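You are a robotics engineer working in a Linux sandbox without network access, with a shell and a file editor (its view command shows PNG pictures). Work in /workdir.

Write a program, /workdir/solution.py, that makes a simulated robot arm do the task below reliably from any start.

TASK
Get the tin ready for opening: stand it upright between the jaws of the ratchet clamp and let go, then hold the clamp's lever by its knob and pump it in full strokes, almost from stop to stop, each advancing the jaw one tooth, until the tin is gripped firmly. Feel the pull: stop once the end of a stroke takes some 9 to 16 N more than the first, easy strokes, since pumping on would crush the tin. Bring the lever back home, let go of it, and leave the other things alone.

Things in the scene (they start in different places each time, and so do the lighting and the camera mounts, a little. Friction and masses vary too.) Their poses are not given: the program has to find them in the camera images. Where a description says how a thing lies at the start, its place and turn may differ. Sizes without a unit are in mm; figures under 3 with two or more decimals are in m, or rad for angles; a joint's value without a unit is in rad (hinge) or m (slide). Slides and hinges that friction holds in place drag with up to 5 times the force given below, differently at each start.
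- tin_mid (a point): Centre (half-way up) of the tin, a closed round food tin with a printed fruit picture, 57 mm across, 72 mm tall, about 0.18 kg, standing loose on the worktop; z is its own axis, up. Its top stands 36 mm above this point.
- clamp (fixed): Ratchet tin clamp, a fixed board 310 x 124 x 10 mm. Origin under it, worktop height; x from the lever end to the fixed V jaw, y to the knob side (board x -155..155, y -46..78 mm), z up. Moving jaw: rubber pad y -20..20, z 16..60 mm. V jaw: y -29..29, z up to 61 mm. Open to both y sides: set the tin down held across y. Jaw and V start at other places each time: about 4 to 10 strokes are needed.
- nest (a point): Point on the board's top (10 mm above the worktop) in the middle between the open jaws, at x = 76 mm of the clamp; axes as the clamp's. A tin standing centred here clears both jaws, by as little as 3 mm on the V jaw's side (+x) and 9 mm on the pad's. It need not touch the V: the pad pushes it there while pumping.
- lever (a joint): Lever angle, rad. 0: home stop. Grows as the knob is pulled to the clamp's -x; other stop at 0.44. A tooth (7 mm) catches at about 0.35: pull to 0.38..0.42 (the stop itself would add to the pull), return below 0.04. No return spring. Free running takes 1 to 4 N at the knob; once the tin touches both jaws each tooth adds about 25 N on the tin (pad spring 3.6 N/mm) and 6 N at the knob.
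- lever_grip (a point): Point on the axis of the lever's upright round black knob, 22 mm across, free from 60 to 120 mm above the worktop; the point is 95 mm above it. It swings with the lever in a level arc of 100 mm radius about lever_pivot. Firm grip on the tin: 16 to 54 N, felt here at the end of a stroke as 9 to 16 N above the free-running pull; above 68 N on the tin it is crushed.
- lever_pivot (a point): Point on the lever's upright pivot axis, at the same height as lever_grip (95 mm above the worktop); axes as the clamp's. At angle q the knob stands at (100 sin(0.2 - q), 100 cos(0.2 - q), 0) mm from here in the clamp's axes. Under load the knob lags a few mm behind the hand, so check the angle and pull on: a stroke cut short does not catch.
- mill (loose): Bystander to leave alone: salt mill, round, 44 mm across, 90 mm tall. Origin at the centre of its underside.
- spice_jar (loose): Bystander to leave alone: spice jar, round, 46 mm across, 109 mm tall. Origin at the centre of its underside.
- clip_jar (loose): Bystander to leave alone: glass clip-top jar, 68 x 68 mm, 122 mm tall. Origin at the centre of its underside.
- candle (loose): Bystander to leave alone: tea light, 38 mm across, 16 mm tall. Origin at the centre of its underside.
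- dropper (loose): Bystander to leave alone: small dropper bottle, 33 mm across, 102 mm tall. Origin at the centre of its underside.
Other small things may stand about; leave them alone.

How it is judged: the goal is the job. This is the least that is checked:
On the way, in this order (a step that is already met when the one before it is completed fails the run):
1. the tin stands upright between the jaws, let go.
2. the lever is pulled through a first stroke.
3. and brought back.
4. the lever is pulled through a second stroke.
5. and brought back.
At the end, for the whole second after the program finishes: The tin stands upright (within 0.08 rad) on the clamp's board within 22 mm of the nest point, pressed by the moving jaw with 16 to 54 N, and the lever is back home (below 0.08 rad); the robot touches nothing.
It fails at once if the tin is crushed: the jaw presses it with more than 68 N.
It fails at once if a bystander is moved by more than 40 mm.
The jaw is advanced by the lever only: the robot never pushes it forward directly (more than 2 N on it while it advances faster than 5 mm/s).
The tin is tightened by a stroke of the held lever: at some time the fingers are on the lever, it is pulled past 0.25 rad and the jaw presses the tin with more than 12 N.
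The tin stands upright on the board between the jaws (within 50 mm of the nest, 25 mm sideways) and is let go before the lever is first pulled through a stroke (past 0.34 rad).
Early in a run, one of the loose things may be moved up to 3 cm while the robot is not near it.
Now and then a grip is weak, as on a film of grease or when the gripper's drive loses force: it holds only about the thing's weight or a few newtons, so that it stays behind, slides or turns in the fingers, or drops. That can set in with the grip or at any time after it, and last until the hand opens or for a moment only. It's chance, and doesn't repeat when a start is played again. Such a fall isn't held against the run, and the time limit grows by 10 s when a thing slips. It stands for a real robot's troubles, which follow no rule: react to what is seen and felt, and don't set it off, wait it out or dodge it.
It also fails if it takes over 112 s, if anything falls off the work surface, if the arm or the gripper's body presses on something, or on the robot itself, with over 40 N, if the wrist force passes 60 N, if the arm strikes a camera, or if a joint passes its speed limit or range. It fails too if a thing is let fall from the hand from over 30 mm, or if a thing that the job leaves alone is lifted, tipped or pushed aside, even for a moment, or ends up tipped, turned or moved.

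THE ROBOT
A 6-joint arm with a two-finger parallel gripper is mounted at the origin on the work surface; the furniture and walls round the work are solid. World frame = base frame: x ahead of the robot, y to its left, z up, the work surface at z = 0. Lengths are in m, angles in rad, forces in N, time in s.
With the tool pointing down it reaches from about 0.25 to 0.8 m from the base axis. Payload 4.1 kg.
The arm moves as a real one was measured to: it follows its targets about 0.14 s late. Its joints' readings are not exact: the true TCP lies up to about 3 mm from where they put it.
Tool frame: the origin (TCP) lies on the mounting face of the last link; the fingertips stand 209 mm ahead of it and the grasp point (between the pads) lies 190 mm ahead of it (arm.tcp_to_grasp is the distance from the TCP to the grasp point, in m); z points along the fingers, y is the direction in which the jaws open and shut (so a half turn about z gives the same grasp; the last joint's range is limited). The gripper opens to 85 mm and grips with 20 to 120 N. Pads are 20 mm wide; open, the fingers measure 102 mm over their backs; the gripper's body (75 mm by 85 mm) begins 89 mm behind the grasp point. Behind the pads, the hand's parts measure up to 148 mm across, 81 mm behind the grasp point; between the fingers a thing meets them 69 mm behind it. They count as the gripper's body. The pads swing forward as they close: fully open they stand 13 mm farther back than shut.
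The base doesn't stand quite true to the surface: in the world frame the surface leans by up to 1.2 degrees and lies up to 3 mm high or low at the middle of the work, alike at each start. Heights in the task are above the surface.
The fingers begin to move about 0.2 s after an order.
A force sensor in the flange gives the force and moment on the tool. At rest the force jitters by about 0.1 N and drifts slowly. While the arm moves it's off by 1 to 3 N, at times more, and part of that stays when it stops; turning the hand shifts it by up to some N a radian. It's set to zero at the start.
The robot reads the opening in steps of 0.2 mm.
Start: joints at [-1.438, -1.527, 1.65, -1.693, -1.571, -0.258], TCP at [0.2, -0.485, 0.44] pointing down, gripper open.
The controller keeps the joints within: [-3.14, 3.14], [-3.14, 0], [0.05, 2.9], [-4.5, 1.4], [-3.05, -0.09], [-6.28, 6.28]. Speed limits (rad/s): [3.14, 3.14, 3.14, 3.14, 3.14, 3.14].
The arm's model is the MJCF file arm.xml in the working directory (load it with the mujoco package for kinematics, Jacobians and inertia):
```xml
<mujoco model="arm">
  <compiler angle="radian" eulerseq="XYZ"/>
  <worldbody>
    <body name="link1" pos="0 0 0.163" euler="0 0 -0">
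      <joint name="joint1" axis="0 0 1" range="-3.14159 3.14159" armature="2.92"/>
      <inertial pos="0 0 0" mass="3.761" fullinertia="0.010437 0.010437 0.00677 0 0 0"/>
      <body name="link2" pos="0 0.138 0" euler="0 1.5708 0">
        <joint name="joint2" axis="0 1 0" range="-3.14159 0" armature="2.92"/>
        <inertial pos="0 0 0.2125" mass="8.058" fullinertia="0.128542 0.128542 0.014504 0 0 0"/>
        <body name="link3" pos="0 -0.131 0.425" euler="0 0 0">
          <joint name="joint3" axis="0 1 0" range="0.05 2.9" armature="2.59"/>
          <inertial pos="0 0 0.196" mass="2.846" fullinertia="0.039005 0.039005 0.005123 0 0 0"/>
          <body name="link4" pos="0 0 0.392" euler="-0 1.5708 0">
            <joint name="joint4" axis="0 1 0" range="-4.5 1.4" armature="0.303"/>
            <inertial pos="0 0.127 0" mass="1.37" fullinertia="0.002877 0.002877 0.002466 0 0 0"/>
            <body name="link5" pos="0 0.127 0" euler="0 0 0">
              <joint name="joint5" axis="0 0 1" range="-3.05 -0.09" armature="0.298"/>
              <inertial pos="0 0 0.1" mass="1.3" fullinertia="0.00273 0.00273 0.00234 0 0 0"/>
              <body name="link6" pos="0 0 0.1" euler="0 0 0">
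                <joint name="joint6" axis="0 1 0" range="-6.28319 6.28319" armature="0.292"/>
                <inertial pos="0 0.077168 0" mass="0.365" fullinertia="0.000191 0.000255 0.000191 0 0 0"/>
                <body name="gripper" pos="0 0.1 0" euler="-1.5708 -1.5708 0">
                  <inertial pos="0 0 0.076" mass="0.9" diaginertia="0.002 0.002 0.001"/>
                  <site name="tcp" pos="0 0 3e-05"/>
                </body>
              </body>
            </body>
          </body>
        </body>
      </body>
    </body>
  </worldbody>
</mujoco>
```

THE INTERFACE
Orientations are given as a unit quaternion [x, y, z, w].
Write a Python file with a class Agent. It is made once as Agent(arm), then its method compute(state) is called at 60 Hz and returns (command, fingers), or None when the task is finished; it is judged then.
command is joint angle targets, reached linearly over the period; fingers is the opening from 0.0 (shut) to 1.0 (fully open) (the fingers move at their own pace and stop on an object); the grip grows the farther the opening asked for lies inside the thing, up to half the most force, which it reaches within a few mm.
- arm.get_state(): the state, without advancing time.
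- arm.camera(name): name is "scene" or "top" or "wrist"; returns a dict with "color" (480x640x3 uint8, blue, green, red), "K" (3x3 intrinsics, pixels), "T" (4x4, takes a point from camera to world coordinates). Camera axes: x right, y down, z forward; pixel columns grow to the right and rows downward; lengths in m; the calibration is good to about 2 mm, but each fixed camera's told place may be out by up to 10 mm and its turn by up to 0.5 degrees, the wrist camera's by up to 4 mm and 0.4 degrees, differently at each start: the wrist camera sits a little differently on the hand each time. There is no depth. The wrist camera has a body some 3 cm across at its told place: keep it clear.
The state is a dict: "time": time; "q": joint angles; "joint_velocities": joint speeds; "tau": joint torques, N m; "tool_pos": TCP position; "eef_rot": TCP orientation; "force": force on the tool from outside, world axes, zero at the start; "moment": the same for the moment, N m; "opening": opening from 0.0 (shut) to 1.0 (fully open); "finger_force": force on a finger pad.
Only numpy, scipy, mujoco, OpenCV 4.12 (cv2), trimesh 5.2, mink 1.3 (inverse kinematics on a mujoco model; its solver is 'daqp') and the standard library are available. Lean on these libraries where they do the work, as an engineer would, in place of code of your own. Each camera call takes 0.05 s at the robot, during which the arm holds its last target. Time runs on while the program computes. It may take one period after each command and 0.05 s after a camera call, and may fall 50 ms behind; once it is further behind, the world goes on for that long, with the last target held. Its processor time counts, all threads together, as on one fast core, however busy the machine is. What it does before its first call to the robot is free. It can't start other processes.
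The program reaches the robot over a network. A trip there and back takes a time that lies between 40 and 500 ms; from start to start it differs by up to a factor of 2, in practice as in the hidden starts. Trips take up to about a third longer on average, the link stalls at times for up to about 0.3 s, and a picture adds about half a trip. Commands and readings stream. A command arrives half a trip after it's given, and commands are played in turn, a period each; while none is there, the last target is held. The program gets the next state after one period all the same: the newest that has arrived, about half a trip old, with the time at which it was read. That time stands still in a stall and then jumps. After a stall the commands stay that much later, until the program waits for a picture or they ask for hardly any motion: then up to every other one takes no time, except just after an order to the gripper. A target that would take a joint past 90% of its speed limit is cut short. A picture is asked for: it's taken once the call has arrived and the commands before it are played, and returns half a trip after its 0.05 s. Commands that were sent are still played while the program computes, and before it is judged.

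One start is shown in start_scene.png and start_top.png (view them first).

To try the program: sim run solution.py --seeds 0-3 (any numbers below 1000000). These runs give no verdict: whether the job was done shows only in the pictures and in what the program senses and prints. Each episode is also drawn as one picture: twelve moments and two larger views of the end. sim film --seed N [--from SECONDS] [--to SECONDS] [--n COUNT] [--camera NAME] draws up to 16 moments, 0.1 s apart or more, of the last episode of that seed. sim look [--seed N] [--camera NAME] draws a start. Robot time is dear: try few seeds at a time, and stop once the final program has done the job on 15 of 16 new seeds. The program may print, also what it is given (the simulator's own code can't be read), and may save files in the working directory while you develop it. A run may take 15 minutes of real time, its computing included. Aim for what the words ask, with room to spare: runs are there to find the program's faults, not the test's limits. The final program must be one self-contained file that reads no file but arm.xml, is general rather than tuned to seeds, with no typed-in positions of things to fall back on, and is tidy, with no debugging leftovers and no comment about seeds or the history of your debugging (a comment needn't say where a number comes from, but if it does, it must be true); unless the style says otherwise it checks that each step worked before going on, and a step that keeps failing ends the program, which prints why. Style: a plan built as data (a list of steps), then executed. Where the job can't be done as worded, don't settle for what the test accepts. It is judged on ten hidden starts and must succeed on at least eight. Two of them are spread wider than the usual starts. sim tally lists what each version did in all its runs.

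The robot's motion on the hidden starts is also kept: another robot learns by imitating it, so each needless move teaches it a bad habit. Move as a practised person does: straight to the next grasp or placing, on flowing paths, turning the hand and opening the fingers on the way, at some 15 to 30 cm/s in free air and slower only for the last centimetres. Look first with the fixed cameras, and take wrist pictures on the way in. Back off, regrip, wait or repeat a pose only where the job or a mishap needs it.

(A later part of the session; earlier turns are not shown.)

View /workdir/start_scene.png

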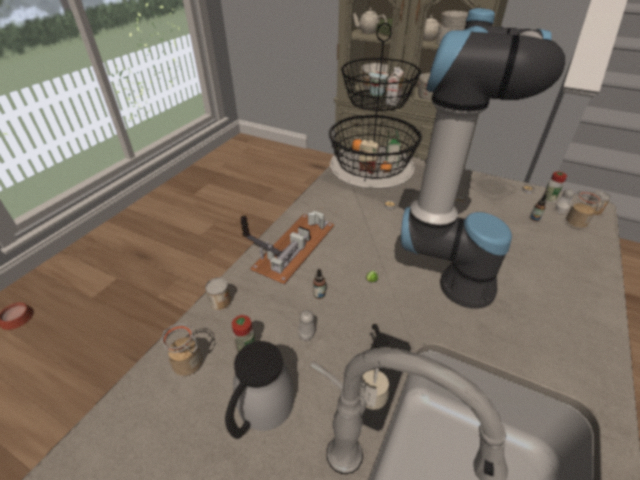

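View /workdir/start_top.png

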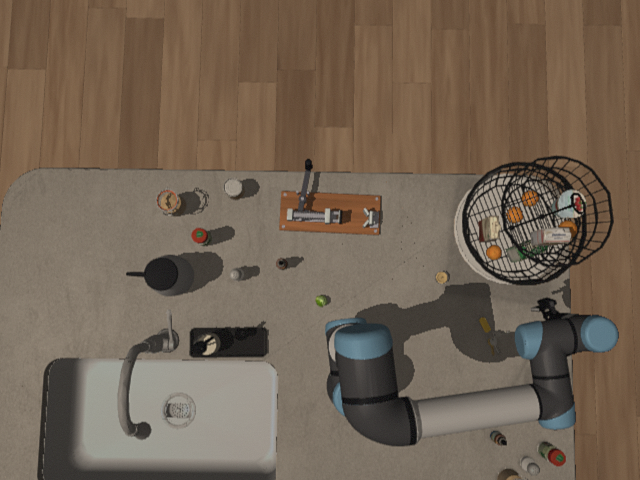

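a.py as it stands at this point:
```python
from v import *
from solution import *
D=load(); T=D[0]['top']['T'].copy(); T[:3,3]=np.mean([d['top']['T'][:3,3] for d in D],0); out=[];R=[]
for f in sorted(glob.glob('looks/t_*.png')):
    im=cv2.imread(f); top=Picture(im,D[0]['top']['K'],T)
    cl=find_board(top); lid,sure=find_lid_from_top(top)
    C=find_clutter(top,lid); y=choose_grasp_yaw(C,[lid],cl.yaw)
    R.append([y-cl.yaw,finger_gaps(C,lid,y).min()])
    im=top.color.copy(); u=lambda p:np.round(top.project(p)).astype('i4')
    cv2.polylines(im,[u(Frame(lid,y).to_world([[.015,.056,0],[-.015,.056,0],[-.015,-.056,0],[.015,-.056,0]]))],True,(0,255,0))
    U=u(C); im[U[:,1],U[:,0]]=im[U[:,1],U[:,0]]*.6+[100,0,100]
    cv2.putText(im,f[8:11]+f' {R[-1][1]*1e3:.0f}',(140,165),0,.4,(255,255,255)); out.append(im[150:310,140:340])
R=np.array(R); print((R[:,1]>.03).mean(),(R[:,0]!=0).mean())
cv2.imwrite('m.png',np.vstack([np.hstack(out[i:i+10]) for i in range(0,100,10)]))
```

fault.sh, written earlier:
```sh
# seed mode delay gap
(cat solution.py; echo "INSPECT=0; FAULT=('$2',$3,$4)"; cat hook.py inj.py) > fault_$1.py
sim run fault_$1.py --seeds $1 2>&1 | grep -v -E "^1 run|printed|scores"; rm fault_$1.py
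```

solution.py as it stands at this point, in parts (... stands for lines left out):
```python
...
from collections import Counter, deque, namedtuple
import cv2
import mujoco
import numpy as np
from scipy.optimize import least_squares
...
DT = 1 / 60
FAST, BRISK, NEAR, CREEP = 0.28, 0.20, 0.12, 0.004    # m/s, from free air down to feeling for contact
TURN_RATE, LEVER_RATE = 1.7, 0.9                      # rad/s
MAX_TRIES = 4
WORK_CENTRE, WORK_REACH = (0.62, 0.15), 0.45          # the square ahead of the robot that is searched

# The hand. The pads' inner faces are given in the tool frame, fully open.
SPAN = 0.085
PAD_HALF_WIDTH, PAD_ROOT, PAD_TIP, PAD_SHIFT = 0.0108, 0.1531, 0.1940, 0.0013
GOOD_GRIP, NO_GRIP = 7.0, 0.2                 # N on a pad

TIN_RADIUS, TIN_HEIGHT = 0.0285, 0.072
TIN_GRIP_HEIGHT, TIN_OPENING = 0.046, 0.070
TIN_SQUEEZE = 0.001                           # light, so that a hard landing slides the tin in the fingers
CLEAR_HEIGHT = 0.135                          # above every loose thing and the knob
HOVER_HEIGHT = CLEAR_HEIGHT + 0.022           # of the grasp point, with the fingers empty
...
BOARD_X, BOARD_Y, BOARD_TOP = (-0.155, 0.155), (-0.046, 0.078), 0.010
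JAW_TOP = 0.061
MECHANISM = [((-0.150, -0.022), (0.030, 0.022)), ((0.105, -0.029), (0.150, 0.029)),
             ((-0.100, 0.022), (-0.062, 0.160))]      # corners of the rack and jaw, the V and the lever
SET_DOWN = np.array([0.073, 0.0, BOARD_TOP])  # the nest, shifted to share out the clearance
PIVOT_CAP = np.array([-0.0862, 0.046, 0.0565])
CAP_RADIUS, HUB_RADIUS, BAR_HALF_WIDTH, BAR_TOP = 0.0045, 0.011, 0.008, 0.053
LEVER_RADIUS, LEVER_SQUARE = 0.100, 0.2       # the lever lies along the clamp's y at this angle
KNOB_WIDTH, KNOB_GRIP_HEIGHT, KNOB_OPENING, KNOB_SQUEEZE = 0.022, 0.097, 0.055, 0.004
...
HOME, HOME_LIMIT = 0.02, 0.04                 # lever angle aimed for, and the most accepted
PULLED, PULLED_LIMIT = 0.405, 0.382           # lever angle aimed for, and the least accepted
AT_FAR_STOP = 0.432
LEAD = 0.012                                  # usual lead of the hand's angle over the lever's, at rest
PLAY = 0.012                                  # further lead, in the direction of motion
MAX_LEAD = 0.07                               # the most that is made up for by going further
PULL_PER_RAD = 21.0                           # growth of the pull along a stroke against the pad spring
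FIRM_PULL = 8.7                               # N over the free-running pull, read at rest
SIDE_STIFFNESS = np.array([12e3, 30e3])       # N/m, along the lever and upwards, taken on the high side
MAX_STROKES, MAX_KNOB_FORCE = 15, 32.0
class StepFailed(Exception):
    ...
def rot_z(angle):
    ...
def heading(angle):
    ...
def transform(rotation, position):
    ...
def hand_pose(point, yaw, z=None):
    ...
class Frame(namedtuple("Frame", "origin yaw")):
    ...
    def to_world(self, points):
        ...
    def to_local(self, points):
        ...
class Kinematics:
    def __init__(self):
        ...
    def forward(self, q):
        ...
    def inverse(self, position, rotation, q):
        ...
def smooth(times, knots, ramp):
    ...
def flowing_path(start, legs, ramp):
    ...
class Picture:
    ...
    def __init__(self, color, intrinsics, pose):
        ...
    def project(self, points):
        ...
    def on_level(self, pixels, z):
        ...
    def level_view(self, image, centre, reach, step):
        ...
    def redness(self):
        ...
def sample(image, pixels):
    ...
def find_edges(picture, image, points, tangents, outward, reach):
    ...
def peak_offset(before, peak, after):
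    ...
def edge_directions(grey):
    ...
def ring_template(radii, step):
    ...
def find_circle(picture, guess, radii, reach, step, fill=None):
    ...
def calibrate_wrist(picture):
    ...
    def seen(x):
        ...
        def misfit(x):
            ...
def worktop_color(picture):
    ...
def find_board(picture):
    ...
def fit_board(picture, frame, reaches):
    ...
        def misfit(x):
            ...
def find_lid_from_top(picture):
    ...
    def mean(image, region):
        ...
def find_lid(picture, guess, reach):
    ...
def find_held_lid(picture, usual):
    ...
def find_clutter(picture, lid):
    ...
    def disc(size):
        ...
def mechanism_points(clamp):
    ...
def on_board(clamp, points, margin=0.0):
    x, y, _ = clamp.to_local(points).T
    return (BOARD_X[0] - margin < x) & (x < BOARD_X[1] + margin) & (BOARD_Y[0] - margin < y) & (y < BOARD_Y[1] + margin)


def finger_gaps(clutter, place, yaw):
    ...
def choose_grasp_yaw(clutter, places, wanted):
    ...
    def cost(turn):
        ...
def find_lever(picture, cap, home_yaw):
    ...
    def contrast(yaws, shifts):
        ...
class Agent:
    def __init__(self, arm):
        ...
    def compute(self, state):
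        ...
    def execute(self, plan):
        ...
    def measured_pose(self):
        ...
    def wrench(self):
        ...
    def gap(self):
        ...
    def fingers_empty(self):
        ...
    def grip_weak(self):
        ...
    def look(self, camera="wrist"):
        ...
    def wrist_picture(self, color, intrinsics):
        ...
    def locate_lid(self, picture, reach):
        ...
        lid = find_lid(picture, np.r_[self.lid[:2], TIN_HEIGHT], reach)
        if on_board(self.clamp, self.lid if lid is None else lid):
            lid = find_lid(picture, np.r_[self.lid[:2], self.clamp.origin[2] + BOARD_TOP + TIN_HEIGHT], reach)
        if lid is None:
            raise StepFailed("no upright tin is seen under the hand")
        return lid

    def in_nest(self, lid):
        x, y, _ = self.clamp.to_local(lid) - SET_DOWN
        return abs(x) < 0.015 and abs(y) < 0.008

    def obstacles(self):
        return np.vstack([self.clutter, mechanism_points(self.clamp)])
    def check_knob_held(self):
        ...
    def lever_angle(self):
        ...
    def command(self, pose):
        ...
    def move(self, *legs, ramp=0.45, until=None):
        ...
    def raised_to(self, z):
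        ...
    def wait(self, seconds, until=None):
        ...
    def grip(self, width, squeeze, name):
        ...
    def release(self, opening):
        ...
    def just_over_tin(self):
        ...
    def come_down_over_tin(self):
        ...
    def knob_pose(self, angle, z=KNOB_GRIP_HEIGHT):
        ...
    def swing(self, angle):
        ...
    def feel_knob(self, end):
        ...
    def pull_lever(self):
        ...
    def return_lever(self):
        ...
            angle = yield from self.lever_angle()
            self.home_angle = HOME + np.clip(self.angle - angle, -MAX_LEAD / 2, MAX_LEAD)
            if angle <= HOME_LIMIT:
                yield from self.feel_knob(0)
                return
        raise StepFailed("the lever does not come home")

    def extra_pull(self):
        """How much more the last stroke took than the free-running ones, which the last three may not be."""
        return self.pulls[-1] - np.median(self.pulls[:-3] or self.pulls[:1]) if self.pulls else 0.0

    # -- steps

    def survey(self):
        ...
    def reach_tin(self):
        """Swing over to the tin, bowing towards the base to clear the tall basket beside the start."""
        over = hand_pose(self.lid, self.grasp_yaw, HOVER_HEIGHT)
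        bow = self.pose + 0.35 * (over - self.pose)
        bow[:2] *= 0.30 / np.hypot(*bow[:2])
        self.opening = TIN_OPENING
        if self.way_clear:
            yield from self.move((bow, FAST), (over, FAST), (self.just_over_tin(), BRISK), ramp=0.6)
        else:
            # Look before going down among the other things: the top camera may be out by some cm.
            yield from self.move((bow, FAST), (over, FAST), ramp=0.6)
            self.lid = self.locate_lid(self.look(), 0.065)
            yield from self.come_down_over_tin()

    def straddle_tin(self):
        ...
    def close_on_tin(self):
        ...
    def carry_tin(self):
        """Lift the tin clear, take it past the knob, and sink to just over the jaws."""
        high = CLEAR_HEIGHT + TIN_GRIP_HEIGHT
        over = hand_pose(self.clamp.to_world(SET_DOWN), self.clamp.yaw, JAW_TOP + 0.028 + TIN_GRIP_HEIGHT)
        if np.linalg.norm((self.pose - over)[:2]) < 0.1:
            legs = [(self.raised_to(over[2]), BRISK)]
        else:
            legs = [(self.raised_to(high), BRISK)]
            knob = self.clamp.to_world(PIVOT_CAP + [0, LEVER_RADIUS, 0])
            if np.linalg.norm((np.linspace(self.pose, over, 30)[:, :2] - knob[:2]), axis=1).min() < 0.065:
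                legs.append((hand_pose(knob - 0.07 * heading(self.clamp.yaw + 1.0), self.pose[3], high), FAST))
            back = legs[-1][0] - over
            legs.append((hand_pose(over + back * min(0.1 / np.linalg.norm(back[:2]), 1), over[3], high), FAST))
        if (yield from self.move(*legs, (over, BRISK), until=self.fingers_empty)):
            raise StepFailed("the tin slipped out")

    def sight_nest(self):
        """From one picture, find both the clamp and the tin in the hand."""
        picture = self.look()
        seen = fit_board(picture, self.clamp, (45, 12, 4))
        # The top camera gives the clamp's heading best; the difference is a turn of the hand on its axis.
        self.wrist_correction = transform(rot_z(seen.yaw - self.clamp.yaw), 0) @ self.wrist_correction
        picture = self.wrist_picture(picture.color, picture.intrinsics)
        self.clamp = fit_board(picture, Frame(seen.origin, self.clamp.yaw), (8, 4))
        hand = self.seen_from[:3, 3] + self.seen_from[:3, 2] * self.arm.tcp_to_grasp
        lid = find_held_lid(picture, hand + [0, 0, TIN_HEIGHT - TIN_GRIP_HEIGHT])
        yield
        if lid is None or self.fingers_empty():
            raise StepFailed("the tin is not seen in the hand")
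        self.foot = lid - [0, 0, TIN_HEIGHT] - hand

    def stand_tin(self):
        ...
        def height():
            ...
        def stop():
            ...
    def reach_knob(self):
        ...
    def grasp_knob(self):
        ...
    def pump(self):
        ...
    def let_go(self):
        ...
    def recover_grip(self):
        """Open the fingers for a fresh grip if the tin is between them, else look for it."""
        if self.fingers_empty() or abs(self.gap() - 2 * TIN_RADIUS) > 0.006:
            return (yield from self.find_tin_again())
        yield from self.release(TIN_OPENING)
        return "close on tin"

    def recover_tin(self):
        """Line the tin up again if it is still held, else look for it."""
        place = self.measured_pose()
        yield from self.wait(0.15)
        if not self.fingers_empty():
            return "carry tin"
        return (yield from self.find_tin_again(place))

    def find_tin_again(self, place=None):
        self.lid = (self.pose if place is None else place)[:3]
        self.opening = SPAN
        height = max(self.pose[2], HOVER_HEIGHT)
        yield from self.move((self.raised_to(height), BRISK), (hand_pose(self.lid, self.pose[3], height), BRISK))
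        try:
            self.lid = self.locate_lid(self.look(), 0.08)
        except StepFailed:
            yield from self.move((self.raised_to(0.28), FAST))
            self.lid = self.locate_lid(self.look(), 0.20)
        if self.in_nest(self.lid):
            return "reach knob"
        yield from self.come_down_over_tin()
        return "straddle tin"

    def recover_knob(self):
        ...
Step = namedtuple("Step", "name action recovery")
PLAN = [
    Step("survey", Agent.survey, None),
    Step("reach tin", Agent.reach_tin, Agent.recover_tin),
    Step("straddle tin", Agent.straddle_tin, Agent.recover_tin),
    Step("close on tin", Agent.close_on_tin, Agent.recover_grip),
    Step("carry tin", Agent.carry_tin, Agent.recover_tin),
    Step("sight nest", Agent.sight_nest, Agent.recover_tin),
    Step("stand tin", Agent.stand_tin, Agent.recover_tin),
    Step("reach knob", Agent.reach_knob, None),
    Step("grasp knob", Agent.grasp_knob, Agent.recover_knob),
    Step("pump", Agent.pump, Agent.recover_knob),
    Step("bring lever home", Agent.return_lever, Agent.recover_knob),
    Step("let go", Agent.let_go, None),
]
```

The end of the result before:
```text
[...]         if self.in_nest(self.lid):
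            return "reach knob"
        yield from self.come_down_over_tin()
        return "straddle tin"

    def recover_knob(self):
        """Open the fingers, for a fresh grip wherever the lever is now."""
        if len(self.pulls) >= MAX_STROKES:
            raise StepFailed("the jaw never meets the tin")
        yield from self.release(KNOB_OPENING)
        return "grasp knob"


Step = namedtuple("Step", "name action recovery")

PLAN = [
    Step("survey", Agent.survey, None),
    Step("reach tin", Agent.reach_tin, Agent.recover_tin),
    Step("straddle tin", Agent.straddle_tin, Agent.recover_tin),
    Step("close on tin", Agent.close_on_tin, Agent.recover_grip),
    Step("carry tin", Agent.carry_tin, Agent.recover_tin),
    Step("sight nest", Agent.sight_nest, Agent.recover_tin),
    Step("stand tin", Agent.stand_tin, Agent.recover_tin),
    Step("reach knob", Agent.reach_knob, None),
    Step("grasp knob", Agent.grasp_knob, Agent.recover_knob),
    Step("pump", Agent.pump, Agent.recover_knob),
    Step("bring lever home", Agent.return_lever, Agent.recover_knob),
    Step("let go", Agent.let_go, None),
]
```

```bash
cd /workdir; python3 - <<'E'
s=open('solution.py').read()
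def rep(a,b):
    global s
    assert a in s,a
    s=s.replace(a,b)
def between(a,b,new):
    global s
    i=s.index(a); j=s.index(b,i) if b else len(s); s=s[:i]+new+s[j:]
between("        picture = self.look()\n        seen","        hand = self.seen_from","        picture = self.refit_clamp(self.look())\n")
rep("    def in_nest(self",'''    def refit_clamp(self, picture):
        """Fix the clamp's place from a wrist picture taken over the nest; returns that picture, posed anew."""
        seen = fit_board(picture, self.clamp, (45, 12, 4))
        # The top camera gives the clamp's heading best; the difference is a turn of the hand on its axis.
        self.wrist_correction = transform(rot_z(seen.yaw - self.clamp.yaw), 0) @ self.wrist_correction
        picture = self.wrist_picture(picture.color, picture.intrinsics)
        self.clamp = fit_board(picture, Frame(seen.origin, self.clamp.yaw), (8, 4))
        return picture

    def in_nest(self''')
between("        try:\n            self.lid = self.locate_lid(self.look(), 0.08)","        yield from self.come_down_over_tin()\n        return",'''        picture = self.look()
        if np.linalg.norm(self.clamp.to_local(self.lid)[:2] - SET_DOWN[:2]) < 0.07:
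            picture = self.refit_clamp(picture)
        try:
            self.lid = self.locate_lid(picture, 0.08)
        except StepFailed:
            yield from self.move((self.raised_to(0.28), FAST))
            self.lid = self.locate_lid(self.look(), 0.20)
        if self.in_nest(self.lid):
            return "reach knob"
''')
rep('''    def find_tin_again(self, place=None):
        self.lid = (self.pose if place is None else place)[:3]
''','''    def find_tin_again(self, place):
        """Look for the tin round the place where it was lost, from higher up if need be, and go over it."""
        self.lid = place[:3]
''')
rep("self.find_tin_again())","self.find_tin_again(self.pose))")
rep("PAD_HALF_WIDTH, PAD_ROOT, PAD_TIP, PAD_SHIFT = 0.0108, 0.1531, 0.1940, 0.0013","PAD_HALF_WIDTH, PAD_ROOT, PAD_TIP = 0.0108, 0.1531, 0.1940\nPAD_SHIFT = 0.0013                            # of their outline in a picture, towards the camera's side")
rep("np.linalg.norm((np.linspace(self.pose, over, 30)[:, :2] - knob[:2]), axis=1)","np.linalg.norm(np.linspace(self.pose, over, 30)[:, :2] - knob[:2], axis=1)")
rep("    return (BOARD_X[0] - margin < x) & (x < BOARD_X[1] + margin) & (BOARD_Y[0] - margin < y) & (y < BOARD_Y[1] + margin)","    return (np.abs(x - np.clip(x, *BOARD_X)) <= margin) & (np.abs(y - np.clip(y, *BOARD_Y)) <= margin)")
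rep("    def extra_pull(self):\n        \"\"\"How much more the last stroke took than the free-running ones, which the last three may not be.\"\"\"","    def extra_pull(self):\n        \"\"\"How much more the last stroke took than the easy ones: all but the last three, or else the first.\"\"\"")
open('solution.py','w').write(s)
E
sh fault.sh 21 carry .6 .058 > o_2.txt & sh fault.sh 25 lower 0.35 .058 > o_3.txt & sh fault.sh 24 lower 0.0 .058 > o_5.txt;  wait; cat o_*.txt; rm o_*.txt; sed -n 1,62p solution.py; awk 'length>120' solution.py
```

```text
seed 21: ran (11.53 s)
  peaks (forces smoothed over 0.04 s; joint_speed as a share of its limit): {'wrist_N': 6.35, 'joint_speed': 0.33}
    1799220963.95
    'carry tin' failed: the tin slipped out.
    Giving up at 'carry tin': no upright tin is seen under the hand.
    t 9.7667 turn 0.0 ang [] 
    pulls [] raw [] 
seed 21 drawn, picture: /workdir/pics/film_47_21.png
seed 25: ran (39.28 s)
  peaks (forces smoothed over 0.04 s; joint_speed as a share of its limit): {'wrist_N': 8.44, 'joint_speed': 0.63}
    1799220964.11
    'stand tin' failed: the tin did not reach the board in the fingers.
    nest [74.2  0.6 82. ] foot [  0.1   0.5 -46. ] moved [  1.  -1. -16.]
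    The tin is firm after 10 strokes: the last took 9.6 N more.
    t 37.7917 turn -0.0 ang [0.396 0.021 0.406 0.406 0.404 0.404 0.404 0.409 0.406 0.399 0.395 0.01 ] 
    pulls [ 1.8  1.8  1.6  1.9  1.4  1.7  1.5  1.8  5.2 11.3] raw [ 1.6 -1.8  1.8  1.6  1.9  1.4  1.6  1.6  1.8  5.  11.1 -1.2] 
seed 25 drawn, picture: /workdir/pics/film_49_25.png
seed 24: ran (43.13 s)
  peaks (forces smoothed over 0.04 s; joint_speed as a share of its limit): {'wrist_N': 43.36, 'joint_speed': 0.67}
    1799220963.94
    'stand tin' failed: the tin did not reach the board in the fingers.
    nest [ 45.1 -71.2  73.5] foot [ -1.4   1.1 -48.5] moved [-64.   6. -62.]
    'close on tin' failed: the fingers have no firm hold of the tin.
    nest [ 44.1 -78.   73.5] foot [ -1.4   1.1 -48.5] moved [-5.  0. 26.]
    nest [69.3  6.8 82. ] foot [ -1.2  -2.  -48.5] moved [1. 1. 0.]
    The tin is firm after 7 strokes: the last took 12.2 N more.
    t 41.675 turn -0.35 ang [0.396 0.015 0.407 0.403 0.407 0.406 0.397 0.399 0.019] 
    pulls [ 1.8  1.2  1.7  1.2  2.   8.5 13.6] raw [ 1.6 -2.1  1.2  1.7  1.2  2.   8.3 13.5 -2.1] 
seed 24 drawn, picture: /workdir/pics/film_48_24.png
"""Stand a tin in the ratchet clamp and pump the lever until the tin is gripped firmly.

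The job is the list PLAN at the end of the file. Each step is a generator that yields once per
control period and raises StepFailed if its check fails; its recovery then names the step to go on from.
A hand pose is (x, y, z, yaw) of the grasp point, fingers down; yaw is the heading of the camera's side.
"""
from collections import Counter, deque, namedtuple

import cv2
import mujoco
import numpy as np
from scipy.optimize import least_squares

cv2.setNumThreads(1)

DT = 1 / 60
FAST, BRISK, NEAR, CREEP = 0.28, 0.20, 0.12, 0.004    # m/s, from free air down to feeling for contact
TURN_RATE, LEVER_RATE = 1.7, 0.9                      # rad/s
MAX_TRIES = 4
WORK_CENTRE, WORK_REACH = (0.62, 0.15), 0.45          # the square ahead of the robot that is searched

# The hand. The pads' inner faces are given in the tool frame, fully open.
SPAN = 0.085
PAD_HALF_WIDTH, PAD_ROOT, PAD_TIP = 0.0108, 0.1531, 0.1940
PAD_SHIFT = 0.0013                            # of their outline in a picture, towards the camera's side
GOOD_GRIP, NO_GRIP = 7.0, 0.2                 # N on a pad

TIN_RADIUS, TIN_HEIGHT = 0.0285, 0.072
TIN_GRIP_HEIGHT, TIN_OPENING = 0.046, 0.070
TIN_SQUEEZE = 0.001                           # light, so that a hard landing slides the tin in the fingers
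CLEAR_HEIGHT = 0.135                          # above every loose thing and the knob
HOVER_HEIGHT = CLEAR_HEIGHT + 0.022           # of the grasp point, with the fingers empty

# The clamp, in its own frame.
BOARD_X, BOARD_Y, BOARD_TOP = (-0.155, 0.155), (-0.046, 0.078), 0.010
JAW_TOP = 0.061
MECHANISM = [((-0.150, -0.022), (0.030, 0.022)), ((0.105, -0.029), (0.150, 0.029)),
             ((-0.100, 0.022), (-0.062, 0.160))]      # corners of the rack and jaw, the V and the lever
SET_DOWN = np.array([0.073, 0.0, BOARD_TOP])  # the nest, shifted to share out the clearance
PIVOT_CAP = np.array([-0.0862, 0.046, 0.0565])
CAP_RADIUS, HUB_RADIUS, BAR_HALF_WIDTH, BAR_TOP = 0.0045, 0.011, 0.008, 0.053
LEVER_RADIUS, LEVER_SQUARE = 0.100, 0.2       # the lever lies along the clamp's y at this angle
KNOB_WIDTH, KNOB_GRIP_HEIGHT, KNOB_OPENING, KNOB_SQUEEZE = 0.022, 0.097, 0.055, 0.004

# Pumping.
HOME, HOME_LIMIT = 0.02, 0.04                 # lever angle aimed for, and the most accepted
PULLED, PULLED_LIMIT = 0.405, 0.382           # lever angle aimed for, and the least accepted
AT_FAR_STOP = 0.432
LEAD = 0.012                                  # usual lead of the hand's angle over the lever's, at rest
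PLAY = 0.012                                  # further lead, in the direction of motion
MAX_LEAD = 0.07                               # the most that is made up for by going further
PULL_PER_RAD = 21.0                           # growth of the pull along a stroke against the pad spring
FIRM_PULL = 8.7                               # N over the free-running pull, read at rest
SIDE_STIFFNESS = np.array([12e3, 30e3])       # N/m, along the lever and upwards, taken on the high side
MAX_STROKES, MAX_KNOB_FORCE = 15, 32.0


class StepFailed(Exception):
    """A step's check failed."""


# ---------------------------------------------------------------- geometry and motion
```

```bash
cd /workdir; sim run solution.py --seeds 1000-1007 | grep -v printed
```

```text
seed 1000: ran (35.27 s)
  peaks (forces smoothed over 0.04 s; joint_speed as a share of its limit): {'wrist_N': 13.14, 'joint_speed': 0.64}
    'sight nest' failed: the board's outline does not fit.
    The tin is firm after 7 strokes: the last took 9.2 N more.
seed 1001: ran (38.37 s, 0.05 s of it while the program computed)
  peaks (forces smoothed over 0.04 s; joint_speed as a share of its limit): {'wrist_N': 17.67, 'joint_speed': 0.67}
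    The tin is firm after 9 strokes: the last took 9.6 N more.
seed 1002: ran (36.79 s, 0.07 s of it while the program computed)
  peaks (forces smoothed over 0.04 s; joint_speed as a share of its limit): {'wrist_N': 11.72, 'joint_speed': 0.62}
    The tin is firm after 8 strokes: the last took 12.0 N more.
seed 1003: ran (33.5 s)
  peaks (forces smoothed over 0.04 s; joint_speed as a share of its limit): {'wrist_N': 20.38, 'joint_speed': 0.66}
    The tin is firm after 6 strokes: the last took 13.9 N more.
seed 1004: ran (35.4 s, 0.07 s of it while the program computed)
  peaks (forces smoothed over 0.04 s; joint_speed as a share of its limit): {'wrist_N': 19.24, 'joint_speed': 0.65}
    The tin is firm after 7 strokes: the last took 14.2 N more.
seed 1005: ran (33.03 s)
  peaks (forces smoothed over 0.04 s; joint_speed as a share of its limit): {'wrist_N': 18.96, 'joint_speed': 0.67}
    'straddle tin' failed: no upright tin is seen under the hand.
    The tin is firm after 5 strokes: the last took 10.2 N more.
seed 1006: ran (30.68 s)
  peaks (forces smoothed over 0.04 s; joint_speed as a share of its limit): {'wrist_N': 14.84, 'joint_speed': 0.63}
    The tin is firm after 6 strokes: the last took 10.6 N more.
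seed 1007: ran (32.87 s)
  peaks (forces smoothed over 0.04 s; joint_speed as a share of its limit): {'wrist_N': 28.9, 'joint_speed': 0.66}
    The tin is firm after 6 strokes: the last took 9.4 N more.
seed 1000 drawn, picture: /workdir/pics/film_57_1000.png
seed 1001 drawn, picture: /workdir/pics/film_57_1001.png
seed 1002 drawn, picture: /workdir/pics/film_57_1002.png
seed 1003 drawn, picture: /workdir/pics/film_57_1003.png
seed 1004 drawn, picture: /workdir/pics/film_57_1004.png
seed 1005 drawn, picture: /workdir/pics/film_57_1005.png
seed 1006 drawn, picture: /workdir/pics/film_57_1006.png
seed 1007 drawn, picture: /workdir/pics/film_57_1007.png
8 run
```

```bash
cd /workdir; rm data/s_*; (cat solution.py; echo "INSPECT=0; PLAN=PLAN[:6]"; cat hook.py) > dev.py; sim run dev.py --seeds 1000 | grep -v printed;  sim run dev.py --seeds 1005 | grep -v printed; python3 -c "
import glob,pickle,cv2,numpy as np
F=[f for f in sorted(glob.glob('data/s_*')) if f[-6:-4] not in ('01','02')]; print(F)
im=[pickle.load(open(f,'rb'))['color'] for f in F]; im+=[im[0]*0]*(9-len(im))
cv2.imwrite('m.png',np.vstack([np.hstack(im[i:i+3]) for i in (0,3,6)]))"
```

View /workdir/m.png

```text
seed 1000: ran (12.02 s)
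  peaks (forces smoothed over 0.04 s; joint_speed as a share of its limit): {'wrist_N': 6.18, 'joint_speed': 0.34}
    1799221448.02
    'sight nest' failed: the board's outline does not fit.
    t 10.5583 turn -0.0 ang [] 
    pulls [] raw [] 
    scores 0.72 0.79 0.86 0.9 0.87 0.79 0.79 0.57 0.45 0.41 0.38 0.37 0.33 0.29 0.29 0.23 0.23 0.21
seed 1000 drawn, picture: /workdir/pics/film_58_1000.png
1 run
seed 1005: ran (13.16 s)
  peaks (forces smoothed over 0.04 s; joint_speed as a share of its limit): {'wrist_N': 5.68, 'joint_speed': 0.32}
    1799221495.95
    'straddle tin' failed: no upright tin is seen under the hand.
    nest [-268.1  248.8   72. ] foot  moved [ 35.  35. -46.]
    t 11.675 turn -0.0 ang [] 
    pulls [] raw [] 
    scores 0.32 0.7 0.76 0.81 0.72 0.64 0.66 0.61 0.43 0.41 0.37 0.31 0.29 0.26 0.25 0.26 0.27 0.27 0.27
seed 1005 drawn, picture: /workdir/pics/film_59_1005.png
1 run
['data/s_1799221448.02_03.pkl', 'data/s_1799221448.02_04.pkl', 'data/s_1799221448.02_05.pkl', 'data/s_1799221448.02_06.pkl', 'data/s_1799221495.95_03.pkl', 'data/s_1799221495.95_04.pkl', 'data/s_1799221495.95_05.pkl', 'data/s_1799221495.95_06.pkl']
```

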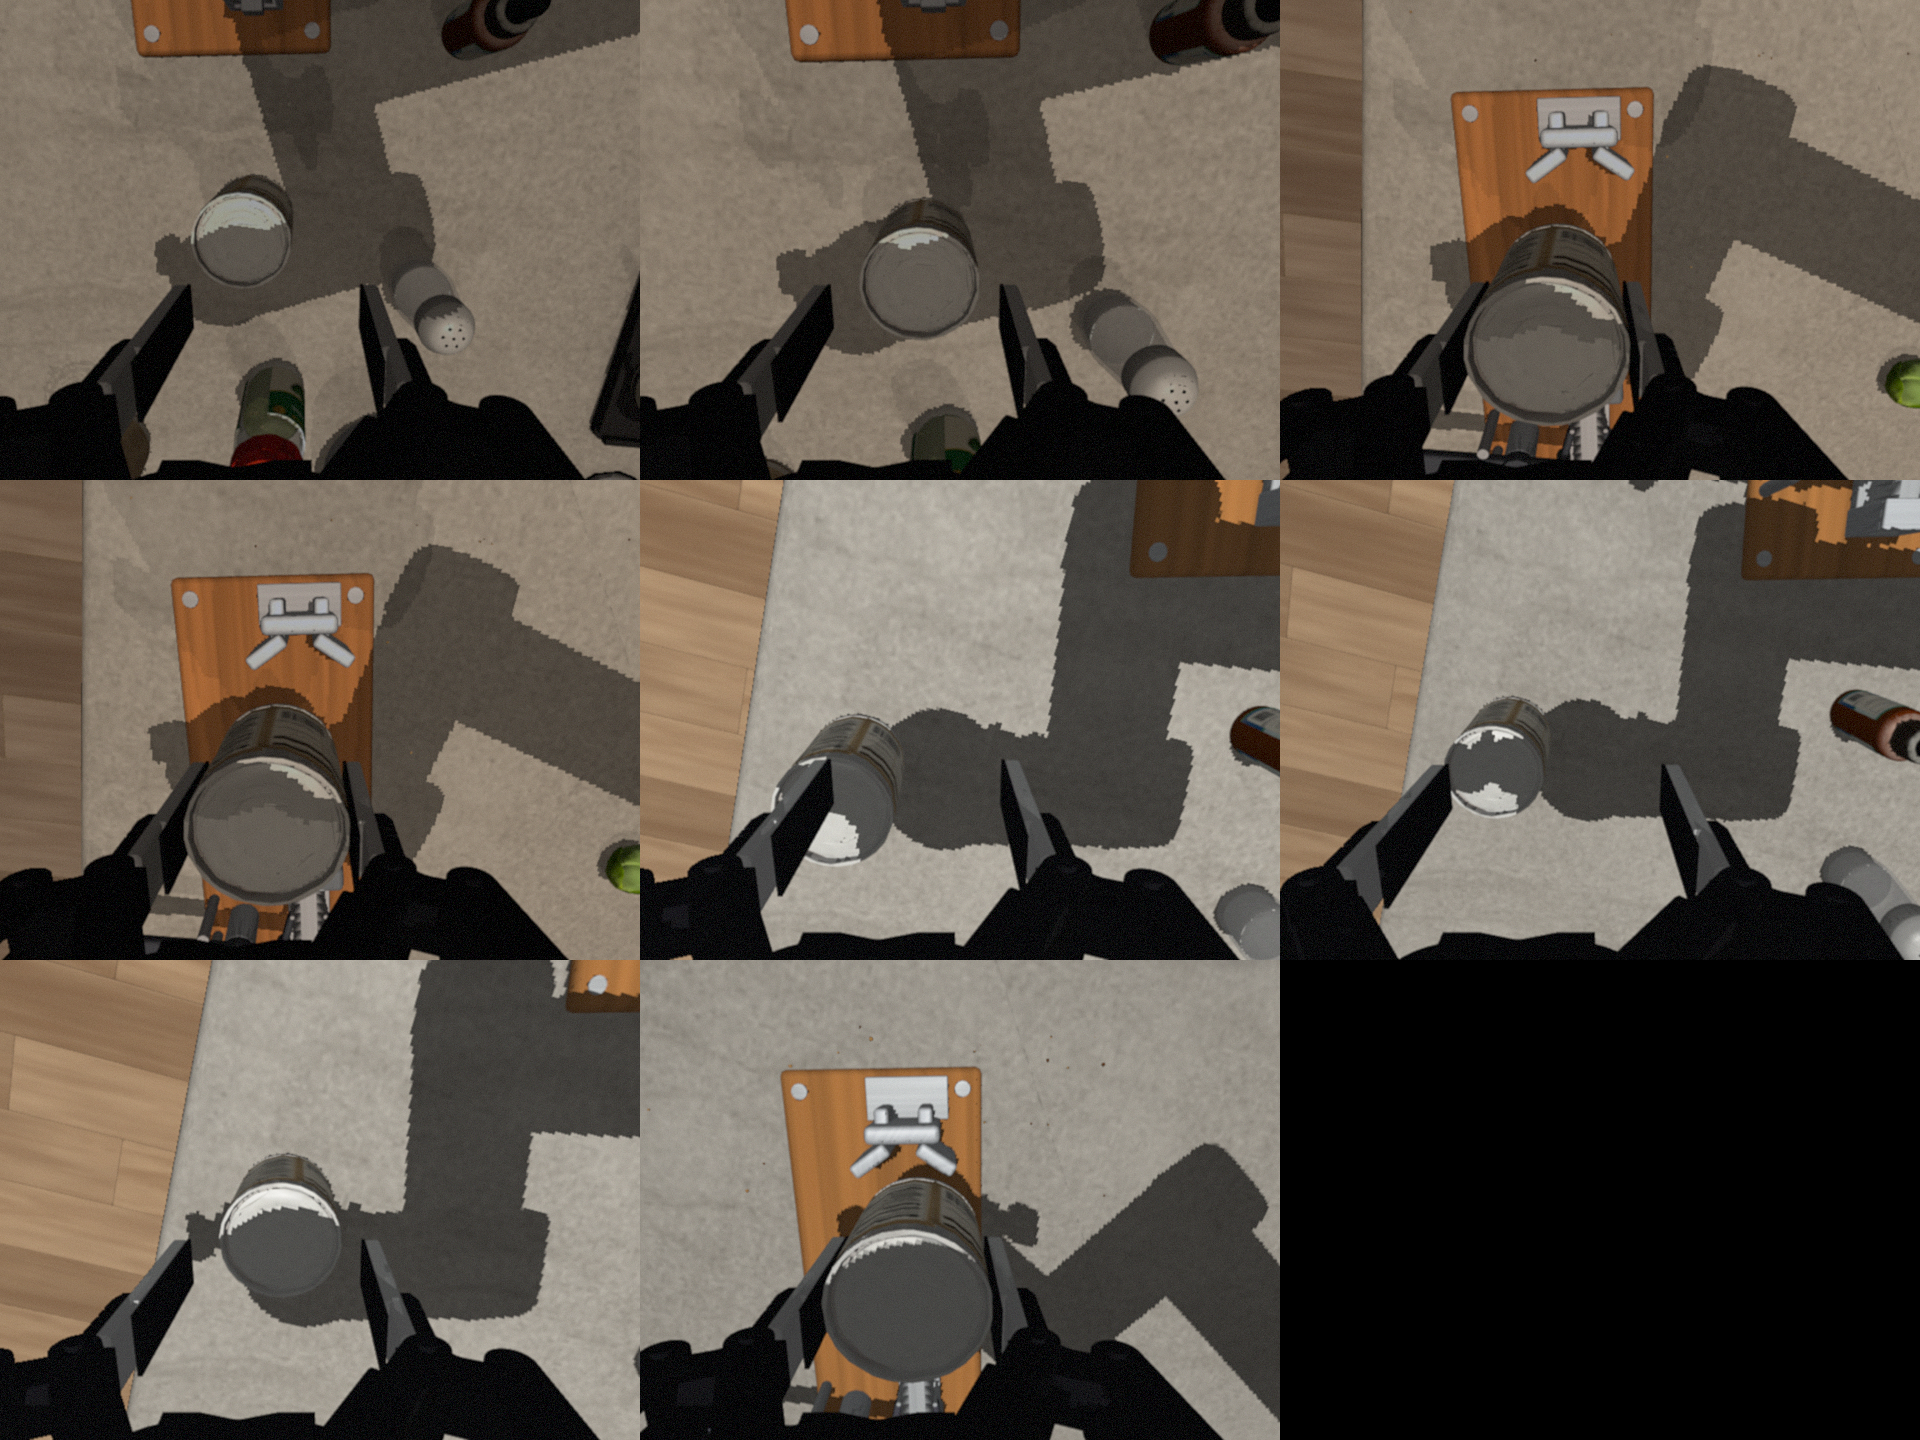

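```bash
cd /workdir; cat > a.py <<'E'
import glob,pickle,solution
from solution import *
np.set_printoptions(precision=4,suppress=True,linewidth=200)
L=lambda f:pickle.load(open(f,'rb'))
t=L('data/s_1799221448.02_01.pkl'); cl=find_board(Picture(t['color'],t['K'],t['T'])); print(cl)
d=L('data/s_1799221448.02_05.pkl'); p=Picture(d['color'],d['K'],d['T']@np.linalg.inv(d['M'])@d['C']@d['M'])
ls=solution.least_squares; fe=solution.find_edges; im=[]
def spy(*a,**k):
    r=ls(*a,**k); print(r.x,r.nfev,len(r.fun),np.median(abs(r.fun))); return r
def spy2(*a):
    r=fe(*a); c=p.color.copy()
    for e,f in zip(r[0],r[2]): cv2.circle(c,e.astype(int),1,(0,255,0) if f>.06 else (0,0,255),-1)
    im.append(c); return r
solution.least_squares=spy; solution.find_edges=spy2
try: print(fit_board(p,cl,(45,12,4)))
except StepFailed as e: print(e)
cv2.imwrite('m.png',np.hstack(im))
E
python3 a.py
```

View /workdir/m.png

```text
Frame(origin=array([0.5042, 0.0863, 0.    ]), yaw=np.float64(-1.4082621491666343))
[ 0.5008  0.0769 -0.024  -1.3956] 15 104 5.776045789368611
[ 0.5052  0.0771 -0.0322 -1.3797] 12 111 0.7803098250415949
[ 0.5053  0.0773 -0.0323 -1.3799] 6 80 0.16523416424334889
Frame(origin=array([ 0.5053,  0.0773, -0.0323]), yaw=np.float64(-1.3799400458921485))
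```

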